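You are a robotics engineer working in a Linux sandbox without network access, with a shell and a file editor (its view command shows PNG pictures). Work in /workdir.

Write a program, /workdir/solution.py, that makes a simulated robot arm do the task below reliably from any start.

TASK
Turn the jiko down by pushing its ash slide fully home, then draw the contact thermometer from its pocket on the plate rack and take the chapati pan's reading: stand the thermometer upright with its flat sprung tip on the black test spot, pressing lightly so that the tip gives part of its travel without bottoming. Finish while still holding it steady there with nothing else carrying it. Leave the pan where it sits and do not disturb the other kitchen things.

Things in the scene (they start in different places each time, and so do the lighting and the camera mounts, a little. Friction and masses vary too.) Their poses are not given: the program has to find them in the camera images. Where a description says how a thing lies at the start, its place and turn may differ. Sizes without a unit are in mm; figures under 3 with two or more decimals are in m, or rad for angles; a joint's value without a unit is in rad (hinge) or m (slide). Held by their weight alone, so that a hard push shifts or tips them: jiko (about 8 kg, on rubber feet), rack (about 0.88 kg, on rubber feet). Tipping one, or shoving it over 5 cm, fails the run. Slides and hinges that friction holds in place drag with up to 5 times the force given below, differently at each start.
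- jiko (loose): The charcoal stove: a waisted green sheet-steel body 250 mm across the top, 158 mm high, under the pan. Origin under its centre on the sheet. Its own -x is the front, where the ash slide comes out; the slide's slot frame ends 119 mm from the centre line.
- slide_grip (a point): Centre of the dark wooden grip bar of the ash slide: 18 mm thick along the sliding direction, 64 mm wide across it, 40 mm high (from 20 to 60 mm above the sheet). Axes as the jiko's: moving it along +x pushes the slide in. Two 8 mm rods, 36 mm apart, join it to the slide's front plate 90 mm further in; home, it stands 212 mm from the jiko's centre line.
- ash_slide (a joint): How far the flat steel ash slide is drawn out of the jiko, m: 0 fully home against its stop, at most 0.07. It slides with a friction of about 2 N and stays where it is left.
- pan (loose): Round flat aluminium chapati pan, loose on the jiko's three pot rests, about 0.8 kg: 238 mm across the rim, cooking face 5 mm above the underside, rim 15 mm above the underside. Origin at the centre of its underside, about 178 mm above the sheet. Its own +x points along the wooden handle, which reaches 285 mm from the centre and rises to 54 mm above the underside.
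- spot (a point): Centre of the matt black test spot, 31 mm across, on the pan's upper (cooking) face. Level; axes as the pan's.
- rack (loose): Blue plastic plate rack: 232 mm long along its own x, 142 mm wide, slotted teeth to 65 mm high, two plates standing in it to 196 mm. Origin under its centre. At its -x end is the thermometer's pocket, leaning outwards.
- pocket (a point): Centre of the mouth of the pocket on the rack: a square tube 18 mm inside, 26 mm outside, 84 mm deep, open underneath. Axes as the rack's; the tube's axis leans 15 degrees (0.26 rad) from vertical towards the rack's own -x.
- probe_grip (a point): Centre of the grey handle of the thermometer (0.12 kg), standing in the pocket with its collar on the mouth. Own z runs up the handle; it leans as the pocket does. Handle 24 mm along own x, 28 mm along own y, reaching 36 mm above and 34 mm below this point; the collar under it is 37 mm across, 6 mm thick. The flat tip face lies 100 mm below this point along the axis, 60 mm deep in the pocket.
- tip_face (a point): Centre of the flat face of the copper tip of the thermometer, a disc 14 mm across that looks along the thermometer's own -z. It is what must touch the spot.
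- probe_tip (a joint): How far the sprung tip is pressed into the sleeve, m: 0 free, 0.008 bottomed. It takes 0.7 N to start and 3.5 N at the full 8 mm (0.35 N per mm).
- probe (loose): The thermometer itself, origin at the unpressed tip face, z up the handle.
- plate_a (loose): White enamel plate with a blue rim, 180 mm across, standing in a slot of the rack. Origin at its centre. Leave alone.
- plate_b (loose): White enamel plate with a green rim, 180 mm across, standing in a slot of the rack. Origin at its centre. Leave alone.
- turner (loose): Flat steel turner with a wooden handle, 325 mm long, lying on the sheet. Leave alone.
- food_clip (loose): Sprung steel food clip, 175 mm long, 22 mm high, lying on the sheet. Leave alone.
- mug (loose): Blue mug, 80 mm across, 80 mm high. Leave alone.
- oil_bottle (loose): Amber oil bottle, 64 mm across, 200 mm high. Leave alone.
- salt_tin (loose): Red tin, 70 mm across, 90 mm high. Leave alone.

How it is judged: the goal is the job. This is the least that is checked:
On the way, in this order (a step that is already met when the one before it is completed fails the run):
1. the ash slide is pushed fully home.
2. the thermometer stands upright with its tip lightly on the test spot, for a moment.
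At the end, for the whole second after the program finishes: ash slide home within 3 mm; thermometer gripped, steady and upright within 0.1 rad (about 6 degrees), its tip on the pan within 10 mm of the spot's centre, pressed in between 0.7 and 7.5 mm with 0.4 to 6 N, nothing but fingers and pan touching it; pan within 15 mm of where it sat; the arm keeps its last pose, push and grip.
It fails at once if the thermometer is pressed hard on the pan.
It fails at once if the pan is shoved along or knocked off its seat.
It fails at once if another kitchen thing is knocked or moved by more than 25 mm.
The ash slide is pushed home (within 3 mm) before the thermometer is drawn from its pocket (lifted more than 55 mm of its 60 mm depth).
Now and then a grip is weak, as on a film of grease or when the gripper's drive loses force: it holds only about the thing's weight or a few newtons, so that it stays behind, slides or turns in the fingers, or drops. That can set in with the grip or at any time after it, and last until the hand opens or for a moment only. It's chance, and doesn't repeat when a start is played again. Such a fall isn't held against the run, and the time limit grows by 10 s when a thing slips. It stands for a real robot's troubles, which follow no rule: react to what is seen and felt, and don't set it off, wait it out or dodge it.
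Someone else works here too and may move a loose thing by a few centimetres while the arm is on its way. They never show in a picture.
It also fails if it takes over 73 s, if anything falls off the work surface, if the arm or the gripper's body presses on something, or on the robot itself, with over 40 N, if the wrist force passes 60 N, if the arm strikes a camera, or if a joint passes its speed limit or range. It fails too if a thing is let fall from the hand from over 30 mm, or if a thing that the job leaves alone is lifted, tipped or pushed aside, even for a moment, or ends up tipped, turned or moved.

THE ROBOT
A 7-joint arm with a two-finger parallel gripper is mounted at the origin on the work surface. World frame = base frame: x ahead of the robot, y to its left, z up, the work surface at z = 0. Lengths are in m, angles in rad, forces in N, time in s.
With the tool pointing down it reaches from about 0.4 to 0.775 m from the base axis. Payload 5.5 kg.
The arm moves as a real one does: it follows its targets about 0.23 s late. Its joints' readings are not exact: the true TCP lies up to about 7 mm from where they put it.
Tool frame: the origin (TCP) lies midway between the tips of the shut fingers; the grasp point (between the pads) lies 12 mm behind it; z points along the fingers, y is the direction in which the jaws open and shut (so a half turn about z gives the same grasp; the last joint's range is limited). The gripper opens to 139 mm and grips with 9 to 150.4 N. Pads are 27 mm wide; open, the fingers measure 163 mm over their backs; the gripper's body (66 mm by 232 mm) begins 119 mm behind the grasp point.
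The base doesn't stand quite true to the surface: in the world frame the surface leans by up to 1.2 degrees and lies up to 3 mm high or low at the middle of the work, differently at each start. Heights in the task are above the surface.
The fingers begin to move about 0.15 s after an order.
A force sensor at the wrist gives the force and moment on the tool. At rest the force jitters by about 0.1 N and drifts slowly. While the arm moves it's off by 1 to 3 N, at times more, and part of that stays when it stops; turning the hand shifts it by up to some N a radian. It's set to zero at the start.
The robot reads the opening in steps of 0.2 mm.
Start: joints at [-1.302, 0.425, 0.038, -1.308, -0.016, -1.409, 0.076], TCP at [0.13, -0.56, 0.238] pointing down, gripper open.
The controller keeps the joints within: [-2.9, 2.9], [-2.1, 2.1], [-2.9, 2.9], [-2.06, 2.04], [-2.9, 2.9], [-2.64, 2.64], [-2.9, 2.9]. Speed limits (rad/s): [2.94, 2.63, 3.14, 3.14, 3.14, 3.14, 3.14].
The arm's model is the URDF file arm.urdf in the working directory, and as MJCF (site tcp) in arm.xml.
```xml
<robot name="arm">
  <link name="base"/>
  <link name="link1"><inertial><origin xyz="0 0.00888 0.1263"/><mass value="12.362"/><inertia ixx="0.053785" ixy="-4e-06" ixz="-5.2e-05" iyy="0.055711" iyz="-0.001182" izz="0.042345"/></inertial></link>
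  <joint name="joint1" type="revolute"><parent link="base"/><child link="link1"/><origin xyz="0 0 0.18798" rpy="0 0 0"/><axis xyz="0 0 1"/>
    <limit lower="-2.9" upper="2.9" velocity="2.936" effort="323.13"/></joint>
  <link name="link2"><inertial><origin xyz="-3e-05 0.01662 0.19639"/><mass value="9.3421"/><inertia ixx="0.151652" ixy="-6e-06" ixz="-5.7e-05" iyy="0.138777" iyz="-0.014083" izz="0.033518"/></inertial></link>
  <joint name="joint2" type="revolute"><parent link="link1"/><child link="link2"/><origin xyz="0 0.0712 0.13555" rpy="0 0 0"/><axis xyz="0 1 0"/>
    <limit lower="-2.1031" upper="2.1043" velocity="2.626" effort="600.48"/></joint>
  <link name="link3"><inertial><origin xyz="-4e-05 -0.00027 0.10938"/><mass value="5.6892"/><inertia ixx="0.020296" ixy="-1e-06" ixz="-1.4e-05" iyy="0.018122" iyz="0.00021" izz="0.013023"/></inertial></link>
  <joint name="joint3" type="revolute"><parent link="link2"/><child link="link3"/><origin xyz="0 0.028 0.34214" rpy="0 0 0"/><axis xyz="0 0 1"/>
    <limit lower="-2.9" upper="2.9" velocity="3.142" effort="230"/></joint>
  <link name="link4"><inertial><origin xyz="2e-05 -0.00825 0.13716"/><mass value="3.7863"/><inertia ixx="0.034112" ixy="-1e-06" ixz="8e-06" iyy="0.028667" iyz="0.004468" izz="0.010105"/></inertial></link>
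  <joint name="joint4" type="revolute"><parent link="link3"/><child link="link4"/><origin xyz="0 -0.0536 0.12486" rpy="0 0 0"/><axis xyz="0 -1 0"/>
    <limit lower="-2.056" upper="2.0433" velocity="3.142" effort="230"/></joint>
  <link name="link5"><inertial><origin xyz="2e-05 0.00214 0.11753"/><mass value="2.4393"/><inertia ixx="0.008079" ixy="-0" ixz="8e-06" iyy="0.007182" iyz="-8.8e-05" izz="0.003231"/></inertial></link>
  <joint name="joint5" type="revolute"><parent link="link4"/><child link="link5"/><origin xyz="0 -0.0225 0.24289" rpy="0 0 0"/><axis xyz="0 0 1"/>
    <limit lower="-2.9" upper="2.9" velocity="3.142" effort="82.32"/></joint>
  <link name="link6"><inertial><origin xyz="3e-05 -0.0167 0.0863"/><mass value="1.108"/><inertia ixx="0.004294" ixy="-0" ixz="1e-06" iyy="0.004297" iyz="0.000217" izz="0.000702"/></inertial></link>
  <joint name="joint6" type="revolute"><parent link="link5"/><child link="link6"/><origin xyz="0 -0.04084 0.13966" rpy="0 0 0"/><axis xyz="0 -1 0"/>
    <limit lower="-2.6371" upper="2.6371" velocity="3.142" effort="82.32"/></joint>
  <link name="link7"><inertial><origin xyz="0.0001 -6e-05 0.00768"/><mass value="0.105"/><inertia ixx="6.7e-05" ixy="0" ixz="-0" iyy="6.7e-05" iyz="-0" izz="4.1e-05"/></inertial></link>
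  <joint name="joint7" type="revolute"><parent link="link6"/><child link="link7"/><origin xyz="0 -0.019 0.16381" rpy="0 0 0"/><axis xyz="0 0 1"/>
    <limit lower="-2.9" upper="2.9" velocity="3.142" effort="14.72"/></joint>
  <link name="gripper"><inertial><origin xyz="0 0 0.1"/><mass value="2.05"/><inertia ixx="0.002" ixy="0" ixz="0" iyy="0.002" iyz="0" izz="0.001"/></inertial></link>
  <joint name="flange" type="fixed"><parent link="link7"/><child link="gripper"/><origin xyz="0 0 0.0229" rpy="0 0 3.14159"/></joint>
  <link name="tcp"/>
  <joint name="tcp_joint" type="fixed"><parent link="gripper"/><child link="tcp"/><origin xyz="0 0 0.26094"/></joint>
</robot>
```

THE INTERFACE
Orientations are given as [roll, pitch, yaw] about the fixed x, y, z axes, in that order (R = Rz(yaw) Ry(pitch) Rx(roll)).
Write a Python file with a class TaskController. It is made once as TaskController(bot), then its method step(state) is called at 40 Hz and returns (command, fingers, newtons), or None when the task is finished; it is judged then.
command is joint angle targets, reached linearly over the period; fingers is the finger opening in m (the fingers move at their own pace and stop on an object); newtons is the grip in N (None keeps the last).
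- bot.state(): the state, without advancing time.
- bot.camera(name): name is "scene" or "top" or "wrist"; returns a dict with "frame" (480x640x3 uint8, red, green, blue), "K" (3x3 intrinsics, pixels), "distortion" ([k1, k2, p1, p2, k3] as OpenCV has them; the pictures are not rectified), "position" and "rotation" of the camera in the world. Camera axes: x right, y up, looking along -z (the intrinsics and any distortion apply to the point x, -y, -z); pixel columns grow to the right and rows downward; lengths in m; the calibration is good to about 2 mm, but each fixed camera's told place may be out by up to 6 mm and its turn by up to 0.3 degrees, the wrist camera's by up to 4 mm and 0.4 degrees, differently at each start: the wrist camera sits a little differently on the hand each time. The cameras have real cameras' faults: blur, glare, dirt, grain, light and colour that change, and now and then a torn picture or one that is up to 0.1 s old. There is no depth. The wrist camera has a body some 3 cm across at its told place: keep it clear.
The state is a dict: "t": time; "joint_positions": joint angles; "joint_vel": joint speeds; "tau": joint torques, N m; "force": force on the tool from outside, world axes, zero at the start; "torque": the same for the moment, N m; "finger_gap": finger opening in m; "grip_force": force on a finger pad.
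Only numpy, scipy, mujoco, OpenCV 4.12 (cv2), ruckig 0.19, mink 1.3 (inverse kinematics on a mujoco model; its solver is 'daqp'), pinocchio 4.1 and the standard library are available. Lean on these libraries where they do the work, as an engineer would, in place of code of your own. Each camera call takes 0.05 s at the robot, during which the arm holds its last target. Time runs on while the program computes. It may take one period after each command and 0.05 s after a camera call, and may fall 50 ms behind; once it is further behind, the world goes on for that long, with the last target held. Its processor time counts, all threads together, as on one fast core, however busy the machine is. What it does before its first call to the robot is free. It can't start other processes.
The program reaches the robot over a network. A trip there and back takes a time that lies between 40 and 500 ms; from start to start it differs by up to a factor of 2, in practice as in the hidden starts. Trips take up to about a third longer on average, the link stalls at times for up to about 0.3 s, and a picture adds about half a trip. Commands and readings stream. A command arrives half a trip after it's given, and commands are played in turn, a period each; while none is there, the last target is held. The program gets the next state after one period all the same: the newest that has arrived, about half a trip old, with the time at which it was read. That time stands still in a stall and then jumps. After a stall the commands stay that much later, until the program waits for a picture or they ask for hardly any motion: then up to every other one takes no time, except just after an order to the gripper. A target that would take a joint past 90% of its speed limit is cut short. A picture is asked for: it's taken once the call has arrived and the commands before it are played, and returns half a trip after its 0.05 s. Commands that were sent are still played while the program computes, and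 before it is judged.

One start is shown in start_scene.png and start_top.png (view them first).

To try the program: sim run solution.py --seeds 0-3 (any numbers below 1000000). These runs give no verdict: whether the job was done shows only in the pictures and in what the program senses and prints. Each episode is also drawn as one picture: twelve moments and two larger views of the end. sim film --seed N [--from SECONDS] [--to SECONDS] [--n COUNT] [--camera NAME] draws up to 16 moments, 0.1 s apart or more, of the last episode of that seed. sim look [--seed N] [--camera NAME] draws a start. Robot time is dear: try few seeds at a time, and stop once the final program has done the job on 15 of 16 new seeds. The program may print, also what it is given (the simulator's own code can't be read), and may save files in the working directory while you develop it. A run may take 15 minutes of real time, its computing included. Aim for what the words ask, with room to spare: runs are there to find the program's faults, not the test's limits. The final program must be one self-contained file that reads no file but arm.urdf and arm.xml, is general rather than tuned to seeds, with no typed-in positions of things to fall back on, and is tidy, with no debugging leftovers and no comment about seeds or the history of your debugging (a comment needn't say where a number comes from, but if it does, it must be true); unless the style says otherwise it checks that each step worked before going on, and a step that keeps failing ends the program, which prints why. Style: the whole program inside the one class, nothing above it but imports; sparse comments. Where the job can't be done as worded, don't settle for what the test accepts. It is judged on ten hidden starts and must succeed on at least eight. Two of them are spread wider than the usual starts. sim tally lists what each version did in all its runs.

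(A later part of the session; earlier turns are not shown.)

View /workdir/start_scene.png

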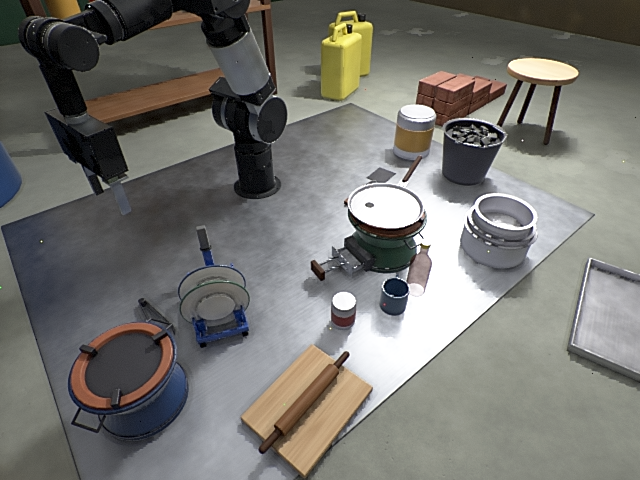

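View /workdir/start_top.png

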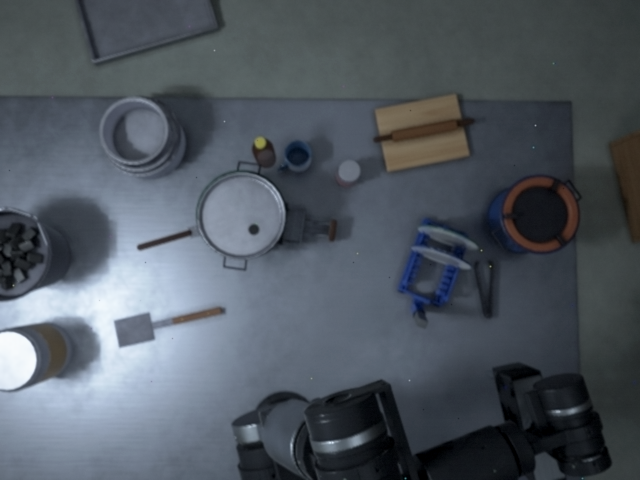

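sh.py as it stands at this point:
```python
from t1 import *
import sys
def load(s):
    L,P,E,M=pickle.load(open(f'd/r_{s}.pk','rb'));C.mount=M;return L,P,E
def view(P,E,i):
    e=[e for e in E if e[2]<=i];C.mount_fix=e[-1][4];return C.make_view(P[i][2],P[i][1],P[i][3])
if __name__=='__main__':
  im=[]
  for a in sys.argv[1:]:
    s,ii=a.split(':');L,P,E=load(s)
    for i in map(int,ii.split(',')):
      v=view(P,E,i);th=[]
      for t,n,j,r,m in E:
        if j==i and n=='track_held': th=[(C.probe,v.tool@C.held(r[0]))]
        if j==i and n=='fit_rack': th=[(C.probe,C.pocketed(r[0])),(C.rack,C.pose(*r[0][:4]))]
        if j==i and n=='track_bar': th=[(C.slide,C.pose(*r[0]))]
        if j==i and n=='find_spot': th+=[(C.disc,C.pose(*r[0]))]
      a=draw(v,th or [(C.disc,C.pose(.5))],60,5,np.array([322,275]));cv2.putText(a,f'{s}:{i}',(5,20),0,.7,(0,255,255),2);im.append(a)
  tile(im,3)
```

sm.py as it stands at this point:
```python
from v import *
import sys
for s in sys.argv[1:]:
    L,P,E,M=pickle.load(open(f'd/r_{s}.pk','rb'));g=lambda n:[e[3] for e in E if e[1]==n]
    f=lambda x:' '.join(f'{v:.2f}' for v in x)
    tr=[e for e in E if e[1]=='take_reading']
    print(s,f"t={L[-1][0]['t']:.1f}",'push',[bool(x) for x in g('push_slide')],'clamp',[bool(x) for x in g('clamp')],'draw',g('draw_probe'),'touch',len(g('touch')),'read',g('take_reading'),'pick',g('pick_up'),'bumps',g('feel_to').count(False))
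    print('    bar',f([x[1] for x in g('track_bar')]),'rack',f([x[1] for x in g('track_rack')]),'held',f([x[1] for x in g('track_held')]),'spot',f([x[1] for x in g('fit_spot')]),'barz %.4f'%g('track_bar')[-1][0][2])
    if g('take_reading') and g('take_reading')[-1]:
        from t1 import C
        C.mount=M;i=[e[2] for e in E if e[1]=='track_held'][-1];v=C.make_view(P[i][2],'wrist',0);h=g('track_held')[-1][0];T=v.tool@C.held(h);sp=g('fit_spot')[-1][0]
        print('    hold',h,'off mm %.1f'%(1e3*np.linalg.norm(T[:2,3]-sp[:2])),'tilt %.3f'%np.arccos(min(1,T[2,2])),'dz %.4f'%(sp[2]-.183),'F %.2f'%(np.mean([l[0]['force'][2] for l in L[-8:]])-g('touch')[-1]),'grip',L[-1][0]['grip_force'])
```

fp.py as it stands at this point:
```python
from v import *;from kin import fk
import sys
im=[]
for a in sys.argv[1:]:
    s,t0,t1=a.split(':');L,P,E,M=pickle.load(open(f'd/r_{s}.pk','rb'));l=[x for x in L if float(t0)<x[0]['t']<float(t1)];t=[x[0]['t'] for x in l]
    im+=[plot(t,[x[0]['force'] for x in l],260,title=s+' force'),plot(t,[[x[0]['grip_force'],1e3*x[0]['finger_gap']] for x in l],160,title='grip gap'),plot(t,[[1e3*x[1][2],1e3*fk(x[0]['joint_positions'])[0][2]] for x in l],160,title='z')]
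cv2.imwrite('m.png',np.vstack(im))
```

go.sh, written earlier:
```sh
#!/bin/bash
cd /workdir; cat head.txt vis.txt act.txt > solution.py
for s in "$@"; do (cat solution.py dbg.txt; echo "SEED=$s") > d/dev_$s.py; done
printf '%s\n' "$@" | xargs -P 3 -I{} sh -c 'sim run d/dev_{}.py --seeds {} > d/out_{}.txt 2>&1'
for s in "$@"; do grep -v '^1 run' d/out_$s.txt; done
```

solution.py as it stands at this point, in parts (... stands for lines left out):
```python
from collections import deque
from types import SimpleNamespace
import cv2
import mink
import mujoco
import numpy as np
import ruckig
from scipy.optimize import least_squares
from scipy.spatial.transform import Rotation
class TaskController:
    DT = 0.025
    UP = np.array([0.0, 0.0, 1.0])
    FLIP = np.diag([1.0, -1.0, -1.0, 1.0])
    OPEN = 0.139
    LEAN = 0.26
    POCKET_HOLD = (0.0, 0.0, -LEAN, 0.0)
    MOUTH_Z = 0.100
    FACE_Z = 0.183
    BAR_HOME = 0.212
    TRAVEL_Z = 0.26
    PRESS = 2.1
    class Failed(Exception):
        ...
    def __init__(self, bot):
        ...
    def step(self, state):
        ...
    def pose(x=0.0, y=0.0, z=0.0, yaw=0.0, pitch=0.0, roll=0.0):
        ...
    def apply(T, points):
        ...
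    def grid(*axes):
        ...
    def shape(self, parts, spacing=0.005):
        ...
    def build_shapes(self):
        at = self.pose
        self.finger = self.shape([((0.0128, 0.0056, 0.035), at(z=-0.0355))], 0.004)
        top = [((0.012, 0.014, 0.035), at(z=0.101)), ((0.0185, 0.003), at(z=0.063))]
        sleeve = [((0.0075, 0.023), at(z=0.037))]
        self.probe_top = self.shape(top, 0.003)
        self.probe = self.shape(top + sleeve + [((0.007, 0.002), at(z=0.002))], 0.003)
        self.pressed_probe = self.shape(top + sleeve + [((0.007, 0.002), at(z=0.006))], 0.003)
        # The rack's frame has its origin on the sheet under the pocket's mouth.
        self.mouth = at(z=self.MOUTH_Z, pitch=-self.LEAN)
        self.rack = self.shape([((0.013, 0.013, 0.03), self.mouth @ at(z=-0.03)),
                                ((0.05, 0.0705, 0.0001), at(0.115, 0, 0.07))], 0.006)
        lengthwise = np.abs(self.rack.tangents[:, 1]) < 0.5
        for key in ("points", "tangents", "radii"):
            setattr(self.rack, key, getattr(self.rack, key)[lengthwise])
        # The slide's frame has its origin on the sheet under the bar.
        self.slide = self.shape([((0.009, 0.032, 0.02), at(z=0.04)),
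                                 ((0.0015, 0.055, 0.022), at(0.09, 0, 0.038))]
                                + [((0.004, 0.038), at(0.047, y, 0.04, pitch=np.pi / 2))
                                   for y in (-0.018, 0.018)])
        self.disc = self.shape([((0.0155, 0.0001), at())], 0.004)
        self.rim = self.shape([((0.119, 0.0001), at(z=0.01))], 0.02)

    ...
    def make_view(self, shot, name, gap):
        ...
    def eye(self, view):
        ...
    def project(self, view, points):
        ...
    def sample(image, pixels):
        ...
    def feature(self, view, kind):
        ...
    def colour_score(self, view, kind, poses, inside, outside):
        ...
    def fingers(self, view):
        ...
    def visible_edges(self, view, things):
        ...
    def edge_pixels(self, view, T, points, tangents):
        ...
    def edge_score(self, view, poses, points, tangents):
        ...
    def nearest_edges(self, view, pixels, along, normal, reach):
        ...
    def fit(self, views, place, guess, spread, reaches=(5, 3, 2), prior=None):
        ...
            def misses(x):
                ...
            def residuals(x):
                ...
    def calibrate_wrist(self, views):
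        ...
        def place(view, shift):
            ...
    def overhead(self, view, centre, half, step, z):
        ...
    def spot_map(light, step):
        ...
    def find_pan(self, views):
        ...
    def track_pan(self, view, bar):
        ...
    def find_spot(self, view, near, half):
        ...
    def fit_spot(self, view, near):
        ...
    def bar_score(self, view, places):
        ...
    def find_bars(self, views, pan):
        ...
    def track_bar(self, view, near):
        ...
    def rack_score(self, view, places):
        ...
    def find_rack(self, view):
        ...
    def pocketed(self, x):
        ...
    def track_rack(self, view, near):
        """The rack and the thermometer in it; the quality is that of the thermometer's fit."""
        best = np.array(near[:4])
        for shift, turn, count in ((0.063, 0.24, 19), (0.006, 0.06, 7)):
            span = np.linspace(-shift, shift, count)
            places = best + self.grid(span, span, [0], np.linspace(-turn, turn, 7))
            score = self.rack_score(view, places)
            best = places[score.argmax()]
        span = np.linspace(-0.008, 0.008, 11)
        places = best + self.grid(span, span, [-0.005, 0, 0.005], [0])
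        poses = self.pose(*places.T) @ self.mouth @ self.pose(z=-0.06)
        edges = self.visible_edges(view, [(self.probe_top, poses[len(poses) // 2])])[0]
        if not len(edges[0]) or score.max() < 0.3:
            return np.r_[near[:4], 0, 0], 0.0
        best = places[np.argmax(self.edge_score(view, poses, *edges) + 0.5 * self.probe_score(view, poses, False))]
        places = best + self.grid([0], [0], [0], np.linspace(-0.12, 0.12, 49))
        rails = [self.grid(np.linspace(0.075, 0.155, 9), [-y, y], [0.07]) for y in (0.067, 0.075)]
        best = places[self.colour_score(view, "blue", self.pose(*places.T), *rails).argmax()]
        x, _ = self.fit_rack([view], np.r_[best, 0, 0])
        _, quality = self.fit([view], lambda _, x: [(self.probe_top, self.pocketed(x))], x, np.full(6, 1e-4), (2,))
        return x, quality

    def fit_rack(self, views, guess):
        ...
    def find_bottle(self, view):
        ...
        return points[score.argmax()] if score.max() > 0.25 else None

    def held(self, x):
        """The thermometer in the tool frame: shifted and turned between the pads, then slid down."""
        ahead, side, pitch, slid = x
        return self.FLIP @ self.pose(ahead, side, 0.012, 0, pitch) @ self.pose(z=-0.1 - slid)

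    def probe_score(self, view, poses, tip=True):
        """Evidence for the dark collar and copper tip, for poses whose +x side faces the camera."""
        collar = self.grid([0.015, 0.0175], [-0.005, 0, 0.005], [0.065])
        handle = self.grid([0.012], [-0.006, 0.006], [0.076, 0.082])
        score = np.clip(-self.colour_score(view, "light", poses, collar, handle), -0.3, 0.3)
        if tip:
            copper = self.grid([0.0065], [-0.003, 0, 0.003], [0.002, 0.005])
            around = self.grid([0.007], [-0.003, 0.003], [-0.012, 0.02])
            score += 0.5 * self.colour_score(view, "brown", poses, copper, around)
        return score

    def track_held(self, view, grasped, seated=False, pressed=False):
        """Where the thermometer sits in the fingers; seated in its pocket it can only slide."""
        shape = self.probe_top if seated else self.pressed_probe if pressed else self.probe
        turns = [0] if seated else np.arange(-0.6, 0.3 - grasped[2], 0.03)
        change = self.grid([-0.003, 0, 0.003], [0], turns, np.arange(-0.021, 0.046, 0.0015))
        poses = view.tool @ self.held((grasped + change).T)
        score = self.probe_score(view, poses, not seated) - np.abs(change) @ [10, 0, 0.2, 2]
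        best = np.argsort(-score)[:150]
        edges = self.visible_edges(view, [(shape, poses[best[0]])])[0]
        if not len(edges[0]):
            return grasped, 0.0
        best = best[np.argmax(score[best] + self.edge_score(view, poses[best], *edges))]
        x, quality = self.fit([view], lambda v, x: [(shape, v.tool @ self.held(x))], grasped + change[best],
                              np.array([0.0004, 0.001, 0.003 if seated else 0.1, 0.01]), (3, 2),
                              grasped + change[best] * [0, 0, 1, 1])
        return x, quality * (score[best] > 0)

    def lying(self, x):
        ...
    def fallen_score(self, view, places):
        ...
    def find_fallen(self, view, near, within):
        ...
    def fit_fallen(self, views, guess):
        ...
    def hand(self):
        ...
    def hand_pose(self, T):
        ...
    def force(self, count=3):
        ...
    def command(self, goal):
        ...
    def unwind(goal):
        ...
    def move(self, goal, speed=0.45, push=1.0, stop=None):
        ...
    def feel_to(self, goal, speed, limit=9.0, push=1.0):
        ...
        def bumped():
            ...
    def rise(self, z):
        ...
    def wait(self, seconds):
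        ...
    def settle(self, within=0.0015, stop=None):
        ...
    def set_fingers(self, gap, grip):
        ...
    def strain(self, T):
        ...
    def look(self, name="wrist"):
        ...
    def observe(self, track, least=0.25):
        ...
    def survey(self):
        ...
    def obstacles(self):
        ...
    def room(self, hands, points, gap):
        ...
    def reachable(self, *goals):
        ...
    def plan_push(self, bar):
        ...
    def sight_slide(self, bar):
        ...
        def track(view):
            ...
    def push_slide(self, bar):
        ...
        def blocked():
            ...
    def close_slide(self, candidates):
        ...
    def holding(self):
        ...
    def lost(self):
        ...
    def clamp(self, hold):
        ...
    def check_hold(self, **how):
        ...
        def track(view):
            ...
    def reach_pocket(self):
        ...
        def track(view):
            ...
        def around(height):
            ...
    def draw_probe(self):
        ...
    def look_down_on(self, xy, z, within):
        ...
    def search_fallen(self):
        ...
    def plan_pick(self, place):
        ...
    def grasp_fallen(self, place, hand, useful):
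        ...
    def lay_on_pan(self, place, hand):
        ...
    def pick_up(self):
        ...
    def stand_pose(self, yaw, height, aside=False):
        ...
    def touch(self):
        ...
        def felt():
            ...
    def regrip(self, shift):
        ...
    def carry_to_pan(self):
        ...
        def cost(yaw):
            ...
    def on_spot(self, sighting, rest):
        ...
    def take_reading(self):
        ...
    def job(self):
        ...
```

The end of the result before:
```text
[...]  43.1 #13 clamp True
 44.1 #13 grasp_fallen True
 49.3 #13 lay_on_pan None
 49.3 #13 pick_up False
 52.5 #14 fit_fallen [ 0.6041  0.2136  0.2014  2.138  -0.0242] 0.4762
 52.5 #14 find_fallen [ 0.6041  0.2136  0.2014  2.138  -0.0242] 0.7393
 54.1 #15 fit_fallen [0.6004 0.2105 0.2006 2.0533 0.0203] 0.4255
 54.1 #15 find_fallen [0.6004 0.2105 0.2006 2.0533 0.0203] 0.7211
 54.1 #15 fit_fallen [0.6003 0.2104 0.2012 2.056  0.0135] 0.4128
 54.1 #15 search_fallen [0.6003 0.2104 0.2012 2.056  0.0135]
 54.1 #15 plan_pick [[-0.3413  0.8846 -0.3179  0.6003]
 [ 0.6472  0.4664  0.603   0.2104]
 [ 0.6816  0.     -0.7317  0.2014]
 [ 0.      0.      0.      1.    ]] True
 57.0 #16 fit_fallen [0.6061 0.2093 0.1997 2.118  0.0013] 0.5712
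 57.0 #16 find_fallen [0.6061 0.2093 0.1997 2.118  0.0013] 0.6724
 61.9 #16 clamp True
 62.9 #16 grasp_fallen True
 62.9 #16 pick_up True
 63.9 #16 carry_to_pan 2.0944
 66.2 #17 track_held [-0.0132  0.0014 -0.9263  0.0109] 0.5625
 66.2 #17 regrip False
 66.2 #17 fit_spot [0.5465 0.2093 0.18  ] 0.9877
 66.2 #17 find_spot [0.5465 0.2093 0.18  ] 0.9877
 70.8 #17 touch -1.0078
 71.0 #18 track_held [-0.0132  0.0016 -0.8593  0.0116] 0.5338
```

```bash
cd /workdir; python3 -c "
from sh import *
im=[]
for s,i in [(2,10),(2,13),(5,14),(5,15),(10,17),(10,18)]:
  L,P,E=load(s);v=view(P,E,i);h=[e[3][0] for e in E if e[1]=='track_held' and e[2]==i][0]
  im.append(draw(v,[(C.pressed_probe if i in(13,15,18) else C.probe,v.tool@C.held(h))],64,5,np.array([322,268])))
tile(im,3)"
```

View /workdir/m.png

View /workdir/pics/film_38_5.png

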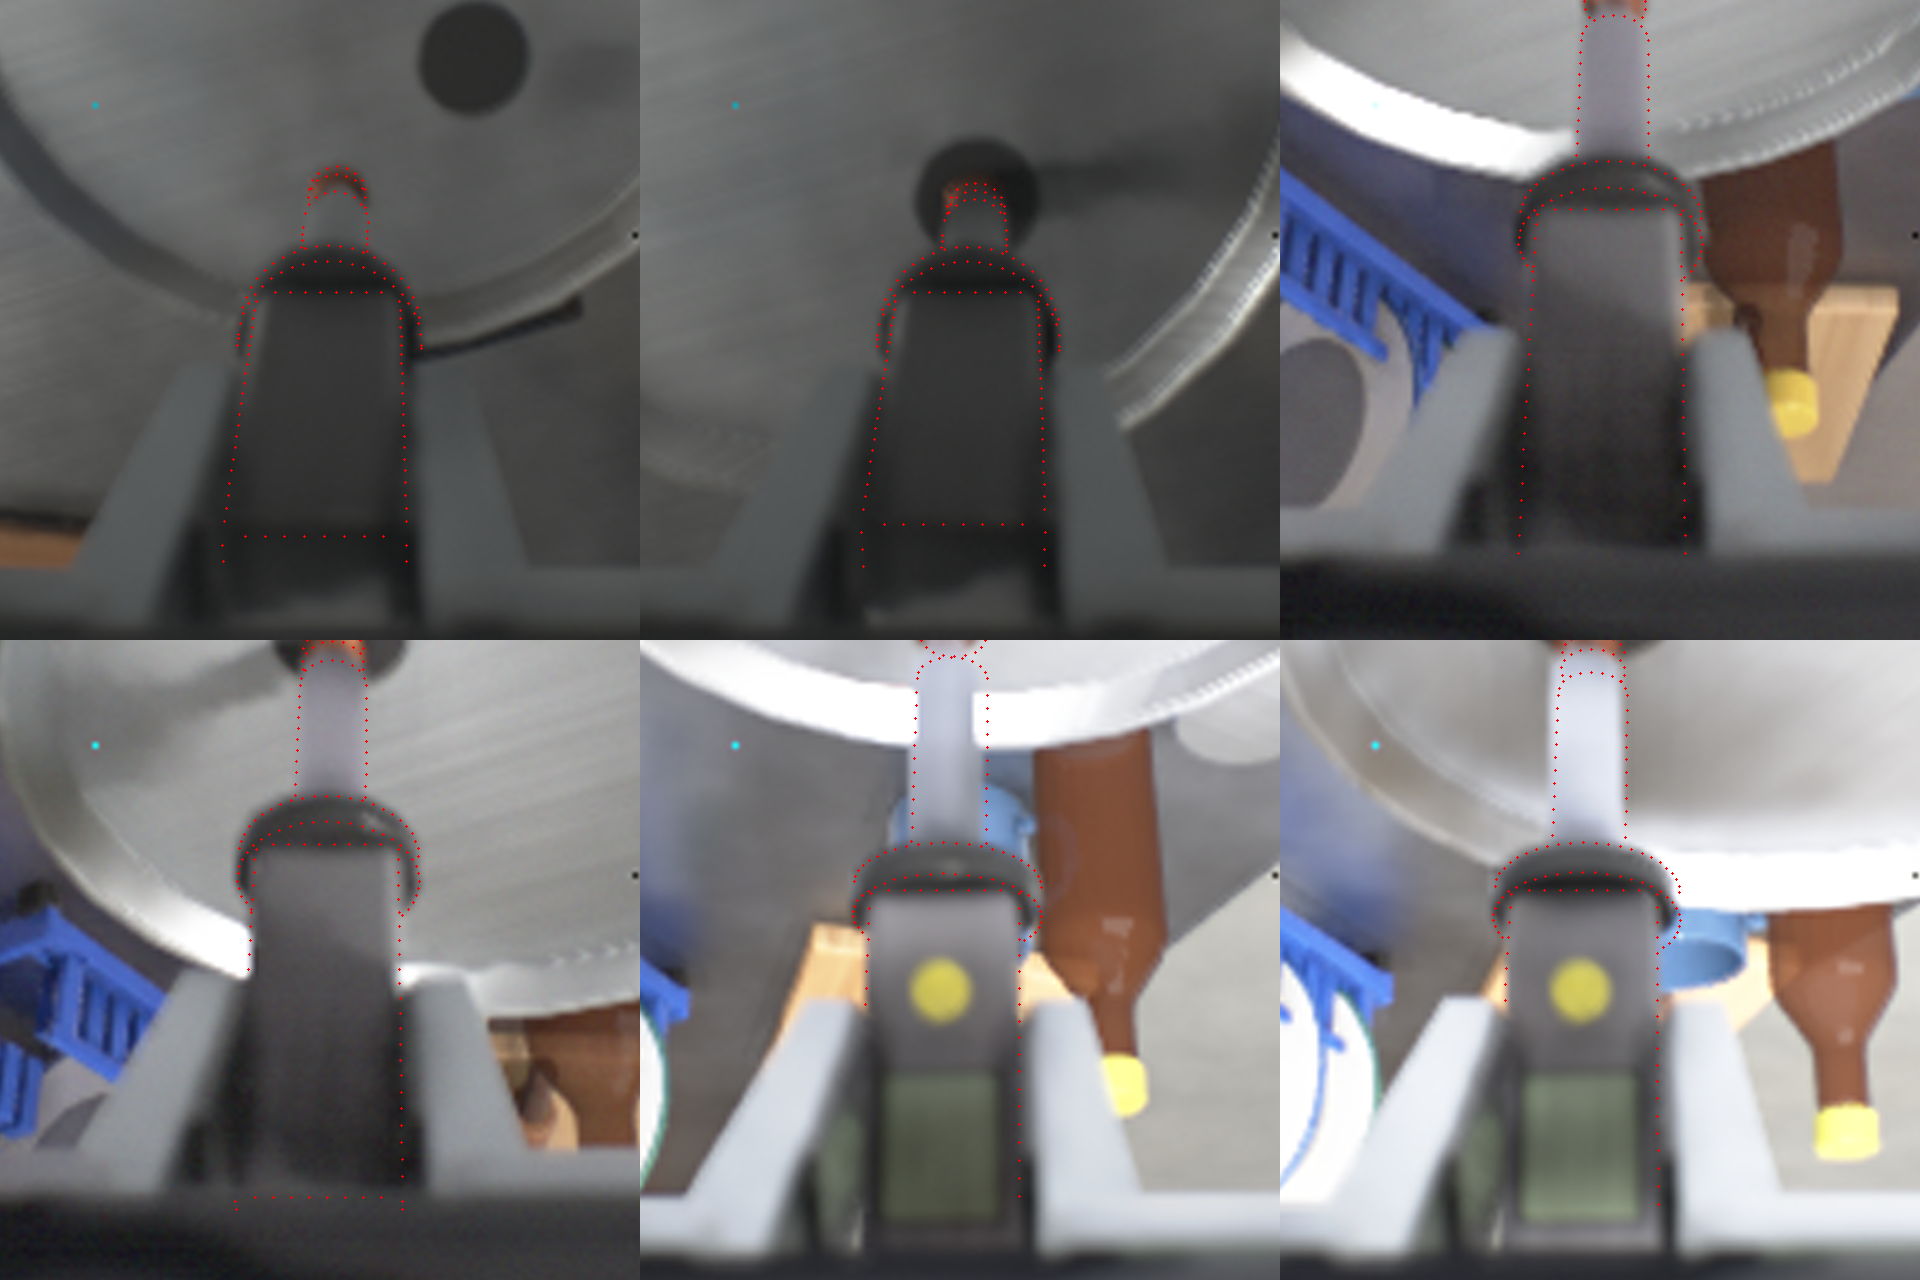

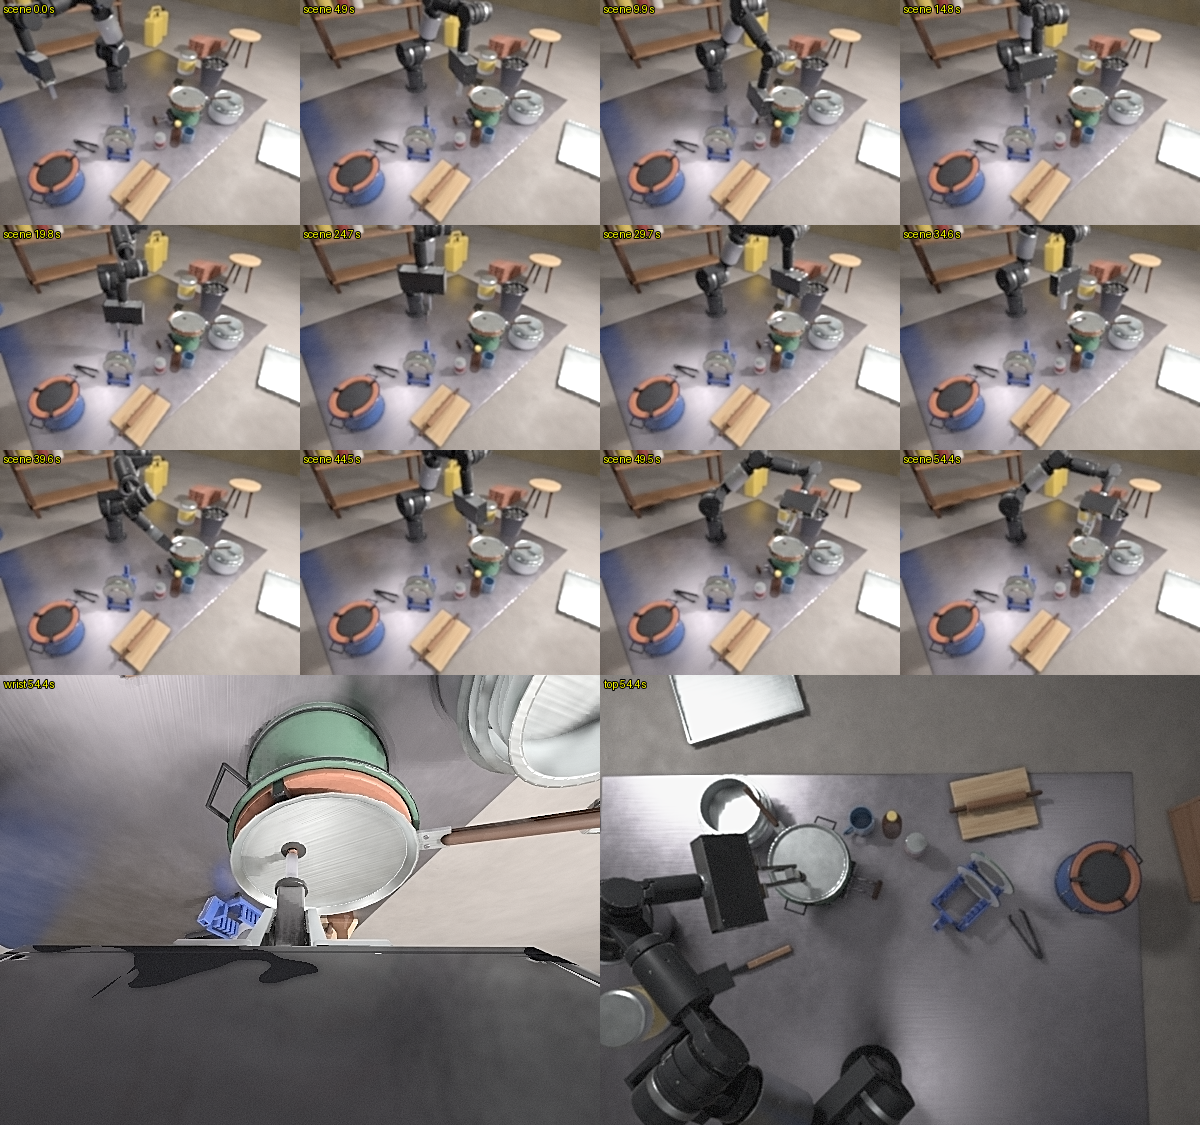

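```bash
cd /workdir; python3 -c "
from sh import *
im=[]
for s,i in [(5,13),(10,16),(5,14),(10,17),(5,15),(10,18)]:
  L,P,E=load(s);v=view(P,E,i);h=[e[3][0] for e in E if e[1] in('track_held','fit_fallen') and e[2]==i][0]
  T=C.lying(h) if len(h)==5 else v.tool@C.held(h)
  c=C.project(v,C.apply(T,[0,0,.02]))[0]
  im.append(draw(v,[(C.pressed_probe if i in(15,18) else C.probe,T)],32,10,c))
tile(im,3)"
```

View /workdir/m.png

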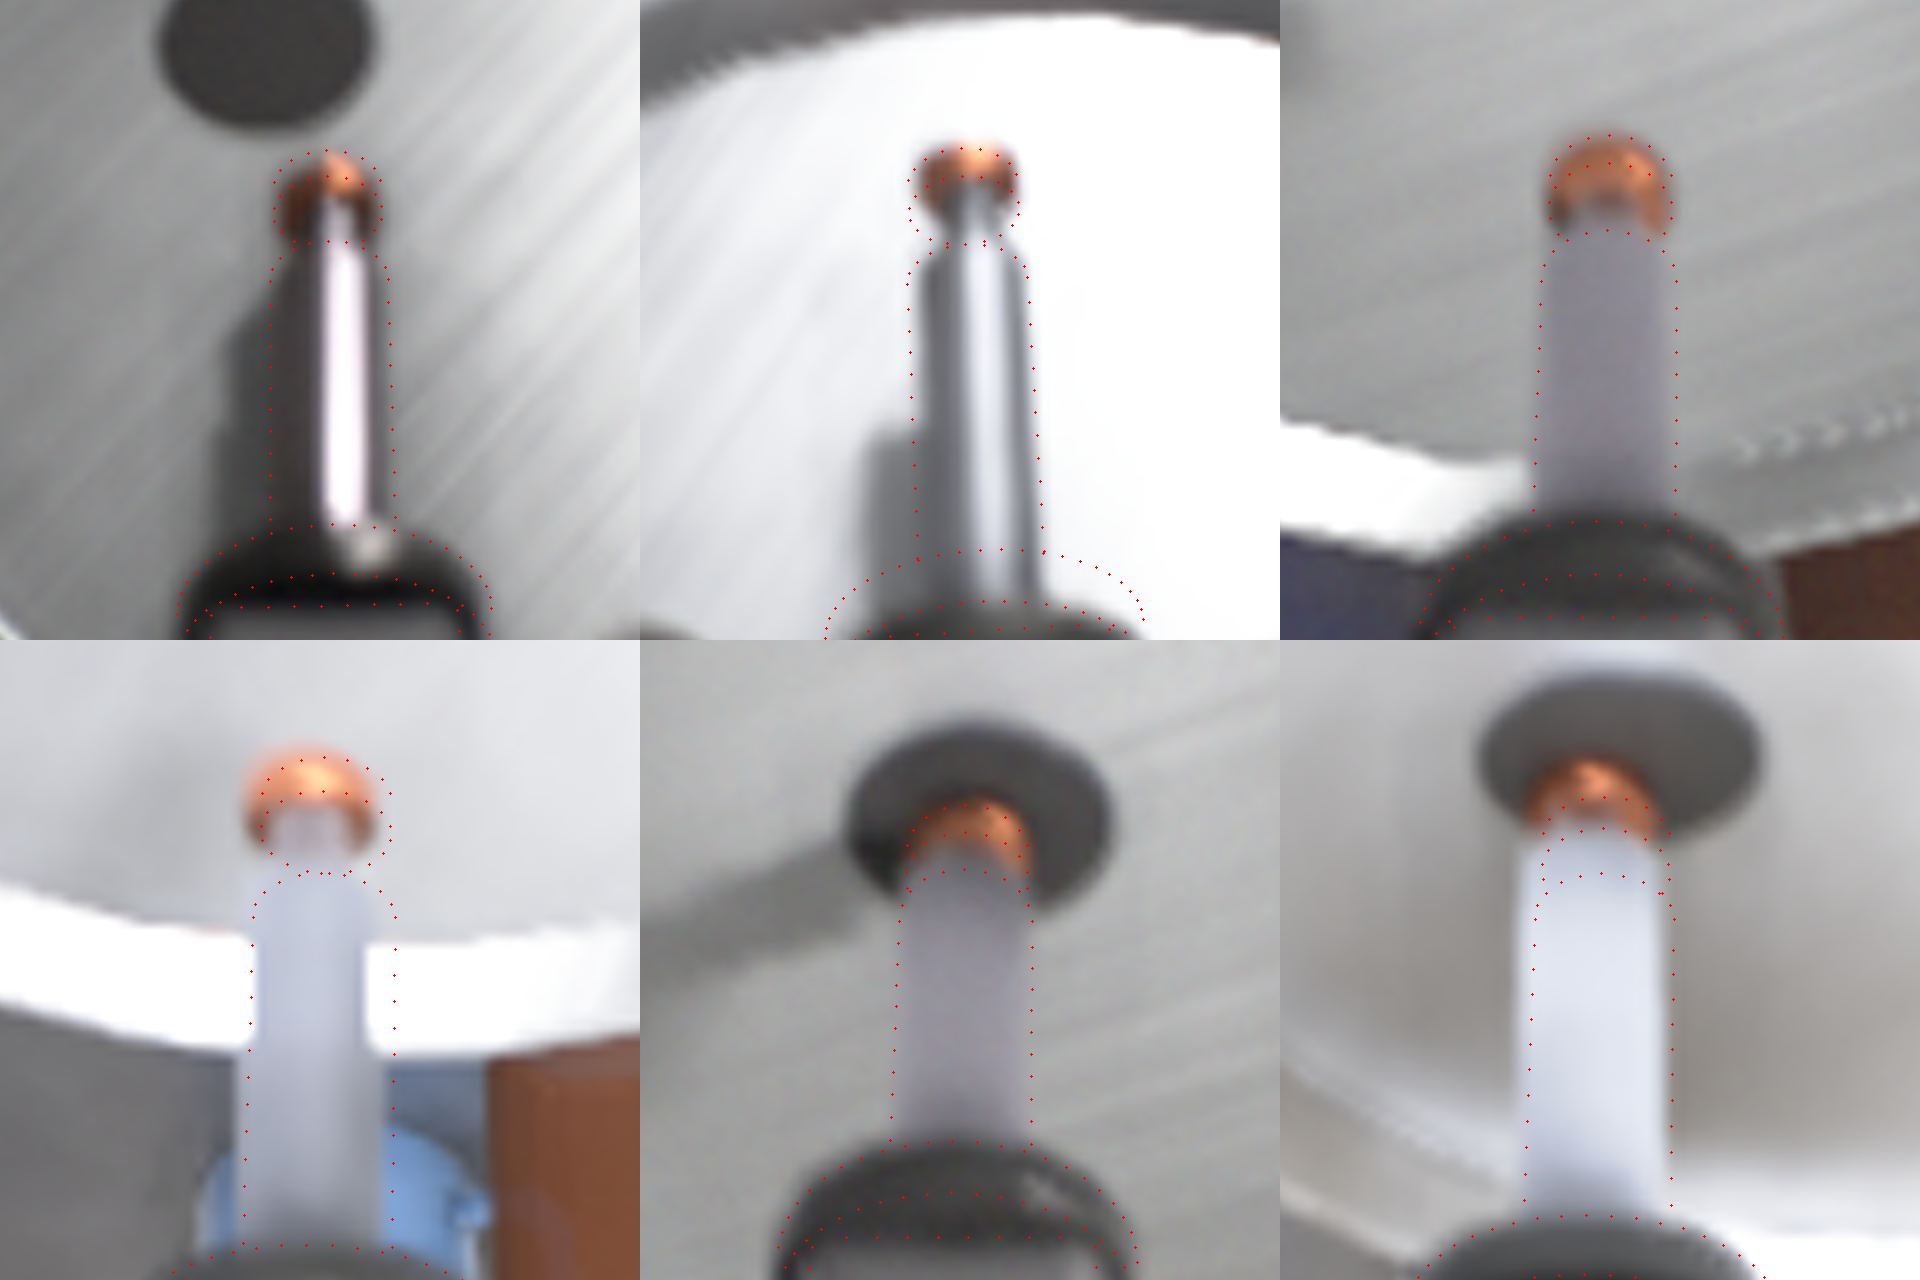

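```bash
cd /workdir; python3 - <<'E'
s=open('vis.txt').read()
a=s.index("        sleeve = [");b=s.index("        # The rack's frame")
s=s[:a]+'''        sleeve = ((0.007, 0.024), at(z=0.036))
        self.probe_top = self.shape(top, 0.003)
        self.probe, self.pressed_probe = (
            self.shape(top + [sleeve, ((0.007, 0.0001), at(z=z)), ((0.0045, 0.006), at(z=z + 0.01))], 0.003)
            for z in (0, 0.004))
'''+s[b:]
s=s.replace("def probe_score(self, view, poses, tip=True):","def probe_score(self, view, poses, tip=0.0):").replace("        if tip:\n","        if tip is not None:\n").replace("[-0.003, 0, 0.003], [0.002, 0.005])","[-0.003, 0, 0.003], [tip + 0.002, tip + 0.005])").replace("[-0.003, 0.003], [-0.012, 0.02])","[-0.003, 0.003], [tip - 0.008, tip + 0.016])").replace("self.probe_score(view, poses, False)","self.probe_score(view, poses, None)")
s=s.replace("        shape = self.probe_top if seated else self.pressed_probe if pressed else self.probe\n","        shape, tip = (self.probe_top, None) if seated else (self.pressed_probe, 0.004) if pressed else (self.probe, 0)\n").replace("self.probe_score(view, poses, not seated)","self.probe_score(view, poses, tip)")
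open('vis.txt','w').write(s)
E
cat > t7.py <<'E'
from sh import *
for s in [0,1,2,3,4,6,8,11,5,10]:
  L,P,E=load(s);ee=[e for e in E if e[1]=='track_held'][-2:];g=np.array([0,0,-.26,0]) if s not in(5,10) else np.r_[ee[0][3][0][0],0,-.83,.012]
  print(s,*[(lambda r:f'{r[0]} {r[1]:.2f}')(C.track_held(view(P,E,e[2]),g,pressed=bool(k))) for k,e in enumerate(ee)])
E
python3 t7.py
```

```text
0 [-0.      0.0005 -0.2642 -0.0028] 0.55 [-0.      0.0006 -0.2615 -0.0031] 0.47
1 [ 0.0001  0.0008 -0.2602  0.0002] 0.71 [ 0.      0.0011 -0.2568 -0.0002] 0.72
2 [-0.0001  0.0001 -0.2754 -0.0014] 0.60 [-0.      0.0002 -0.2802 -0.0028] 0.58
3 [-0.      0.0005 -0.2815 -0.0009] 0.64 [-0.      0.0005 -0.2748 -0.0013] 0.55
4 [ 0.0001  0.001  -0.2729 -0.0028] 0.64 [ 0.      0.001  -0.2802 -0.0024] 0.56
6 [ 0.     -0.0001 -0.2509 -0.0011] 0.58 [-0.      0.     -0.2559 -0.0009] 0.45
8 [ 0.     -0.0001 -0.2651 -0.001 ] 0.68 [-0.     -0.     -0.2668 -0.0009] 0.64
11 [-0.0001 -0.0006 -0.2705 -0.0018] 0.56 [ 0.      0.0011 -0.2651 -0.0022] 0.64
5 [-0.0122  0.0004 -0.7663  0.0158] 0.48 [-0.0122  0.0008 -0.7394  0.0177] 0.58
10 [-0.0132  0.0015 -0.9422  0.0109] 0.61 [-0.0132  0.0017 -0.8974  0.0113] 0.54
```

```bash
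cd /workdir; ./go.sh 7 12 13 14 15 16 17 18 19 | grep -v drawn; python3 sm.py 7 12 13 14 15 16 17 18 19
```

```text
seed 7: ran (33.77 s, 0.36 s of it while the program computed)
  peaks (forces smoothed over 0.04 s; joint_speed as a share of its limit): {'wrist_N': 28.66, 'joint_speed': 0.37}
seed 12: ran (38.74 s, 0.32 s of it while the program computed)
  peaks (forces smoothed over 0.04 s; joint_speed as a share of its limit): {'wrist_N': 30.54, 'joint_speed': 0.38}
seed 13: ran (35.86 s, 0.34 s of it while the program computed)
  peaks (forces smoothed over 0.04 s; joint_speed as a share of its limit): {'wrist_N': 25.93, 'joint_speed': 0.38}
seed 14: ran (43.07 s, 0.29 s of it while the program computed)
  peaks (forces smoothed over 0.04 s; joint_speed as a share of its limit): {'wrist_N': 28.8, 'joint_speed': 0.4}
seed 15: ran (37.32 s, 0.34 s of it while the program computed)
  peaks (forces smoothed over 0.04 s; joint_speed as a share of its limit): {'wrist_N': 27.94, 'joint_speed': 0.38}
seed 16: ran (36.74 s, 0.47 s of it while the program computed)
  peaks (forces smoothed over 0.04 s; joint_speed as a share of its limit): {'wrist_N': 29.21, 'joint_speed': 0.43}
seed 17: ran (35.32 s, 0.15 s of it while the program computed)
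  peaks (forces smoothed over 0.04 s; joint_speed as a share of its limit): {'wrist_N': 21.83, 'joint_speed': 0.34}
seed 18: ran (36.78 s, 0.43 s of it while the program computed)
  peaks (forces smoothed over 0.04 s; joint_speed as a share of its limit): {'wrist_N': 25.16, 'joint_speed': 0.35}
seed 19: ran (42.5 s, 0.38 s of it while the program computed)
  peaks (forces smoothed over 0.04 s; joint_speed as a share of its limit): {'wrist_N': 24.89, 'joint_speed': 0.41}
7 t=32.0 push [True] clamp [True] draw [True] touch 1 read [True] pick [] bumps 0
    bar 0.64 0.51 0.41 rack 0.74 0.70 0.74 held 0.59 0.58 0.39 spot 0.64 0.99 0.71 barz 0.0005
    hold [-0.     -0.0001 -0.2756 -0.0019] off mm 1.7 tilt 0.000 dz 0.0070 F 1.90 grip 49.83222953975201
12 t=36.8 push [True] clamp [True] draw [True] touch 1 read [True] pick [] bumps 0
    bar 0.57 0.60 0.47 rack 0.82 0.77 0.69 held 0.55 0.67 0.65 spot 0.72 0.96 0.99 barz -0.0010
    hold [ 0.      0.0005 -0.2894 -0.0019] off mm 3.0 tilt 0.005 dz -0.0049 F 2.31 grip 49.93996202945709
13 t=34.1 push [True] clamp [True] draw [True] touch 1 read [True] pick [] bumps 0
    bar 0.51 0.52 0.45 rack 0.77 0.81 0.75 held 0.57 0.66 0.69 spot 0.69 0.99 0.99 barz -0.0016
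    hold [-0.      0.0001 -0.2611 -0.0008] off mm 0.3 tilt 0.003 dz 0.0004 F 2.10 grip 49.99524772167206
14 t=41.0 push [True] clamp [False, True] draw [False, True] touch 1 read [True] pick [] bumps 0
    bar 0.77 0.57 0.59 rack 0.79 0.77 0.74 0.74 0.70 held 0.56 0.70 0.68 spot 0.89 0.99 0.99 barz -0.0055
    hold [-0.      0.0005 -0.2662 -0.0003] off mm 0.3 tilt 0.014 dz -0.0068 F 2.08 grip 49.98462438583374
15 t=35.3 push [True] clamp [True] draw [True] touch 1 read [True] pick [] bumps 0
    bar 0.58 0.44 0.46 rack 0.68 0.69 0.74 held 0.50 0.51 0.41 spot 0.83 0.99 0.96 barz -0.0014
    hold [-0.     -0.     -0.2335  0.002 ] off mm 1.6 tilt 0.004 dz 0.0033 F 2.20 grip 50.000043511390686
16 t=34.7 push [True] clamp [True] draw [True] touch 1 read [True] pick [] bumps 0
    bar 0.62 0.50 0.48 rack 0.82 0.77 0.74 held 0.56 0.70 0.71 spot 0.78 0.99 0.99 barz -0.0023
    hold [-0.      0.0005 -0.2622 -0.0006] off mm 1.1 tilt 0.008 dz 0.0004 F 2.19 grip 49.972001910209656
17 t=33.5 push [True] clamp [True] draw [True] touch 1 read [True] pick [] bumps 0
    bar 0.66 0.63 0.56 rack 0.65 0.68 0.75 held 0.60 0.59 0.61 spot 0.66 0.99 0.99 barz 0.0042
    hold [ 0.     -0.     -0.2451 -0.0004] off mm 1.7 tilt 0.018 dz 0.0065 F 2.18 grip 49.90824222564697
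18 t=34.8 push [True] clamp [True] draw [True] touch 1 read [True] pick [] bumps 0
    bar 0.52 0.50 0.44 rack 0.80 0.79 0.74 held 0.51 0.55 0.54 spot 0.75 0.97 0.94 barz 0.0001
    hold [-0.0001 -0.0002 -0.2867 -0.0024] off mm 3.2 tilt 0.003 dz 0.0066 F 2.09 grip 49.975849986076355
19 t=40.6 push [True] clamp [False, True] draw [False, True] touch 1 read [True] pick [] bumps 0
    bar 0.67 0.48 0.46 rack 0.65 0.71 0.70 0.69 0.76 held 0.49 0.56 0.36 spot 0.57 0.99 0.98 barz 0.0020
    hold [-0.      0.     -0.2694 -0.0014] off mm 1.8 tilt 0.007 dz 0.0071 F 2.31 grip 49.98920202255249
```

```bash
cd /workdir; python3 fp.py 14:20:30 19:20:30; cp m.png f.png; python3 -c "
from sh import *
for s in [7,12,13,14,15,16,17,18,19]:
  L,P,E=load(s);g=lambda n:[e[3] for e in E if e[1]==n]
  print(s,'rack shift',[int(1e3*np.linalg.norm(x[0][:2]-g('find_rack')[0][0][:2])) for x in g('track_rack')],'pan',int(1e3*np.linalg.norm(g('track_pan')[0][:2]-g('find_pan')[0][0][:2])),'spot',int(1e3*np.linalg.norm(g('fit_spot')[0][0][:2]-g('fit_spot')[-1][0][:2])),np.round(C.hand_pose(g('plan_push')[0]),2))
"; python3 sh.py 7:11 19:12,13
```

View /workdir/f.png

View /workdir/m.png

```text
7 rack shift [12, 12, 12] pan 12 spot 11 [-0.03  0.    0.04  0.    0.22  0.  ]
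12 rack shift [4, 4, 3] pan 28 spot 10 [-0.03  0.    0.04  0.    0.16  0.  ]
13 rack shift [6, 8, 9] pan 9 spot 9 [-0.03  0.    0.04  0.    0.16  0.  ]
14 rack shift [4, 4, 3, 5, 5] pan 3 spot 5 [-0.03  0.    0.04  0.    0.16  0.  ]
15 rack shift [3, 2, 0] pan 7 spot 3 [-0.03  0.    0.04  0.    0.16  0.  ]
16 rack shift [18, 17, 17] pan 7 spot 13 [-0.03  0.    0.04  0.    0.16  0.  ]
17 rack shift [5, 4, 4] pan 3 spot 4 [-0.03  0.    0.04  0.    0.16  0.  ]
18 rack shift [4, 4, 5] pan 6 spot 3 [-0.03  0.    0.04  0.    0.16  0.  ]
19 rack shift [8, 9, 9, 8, 9] pan 6 spot 2 [-0.03  0.    0.04  0.    0.16  0.  ]
```

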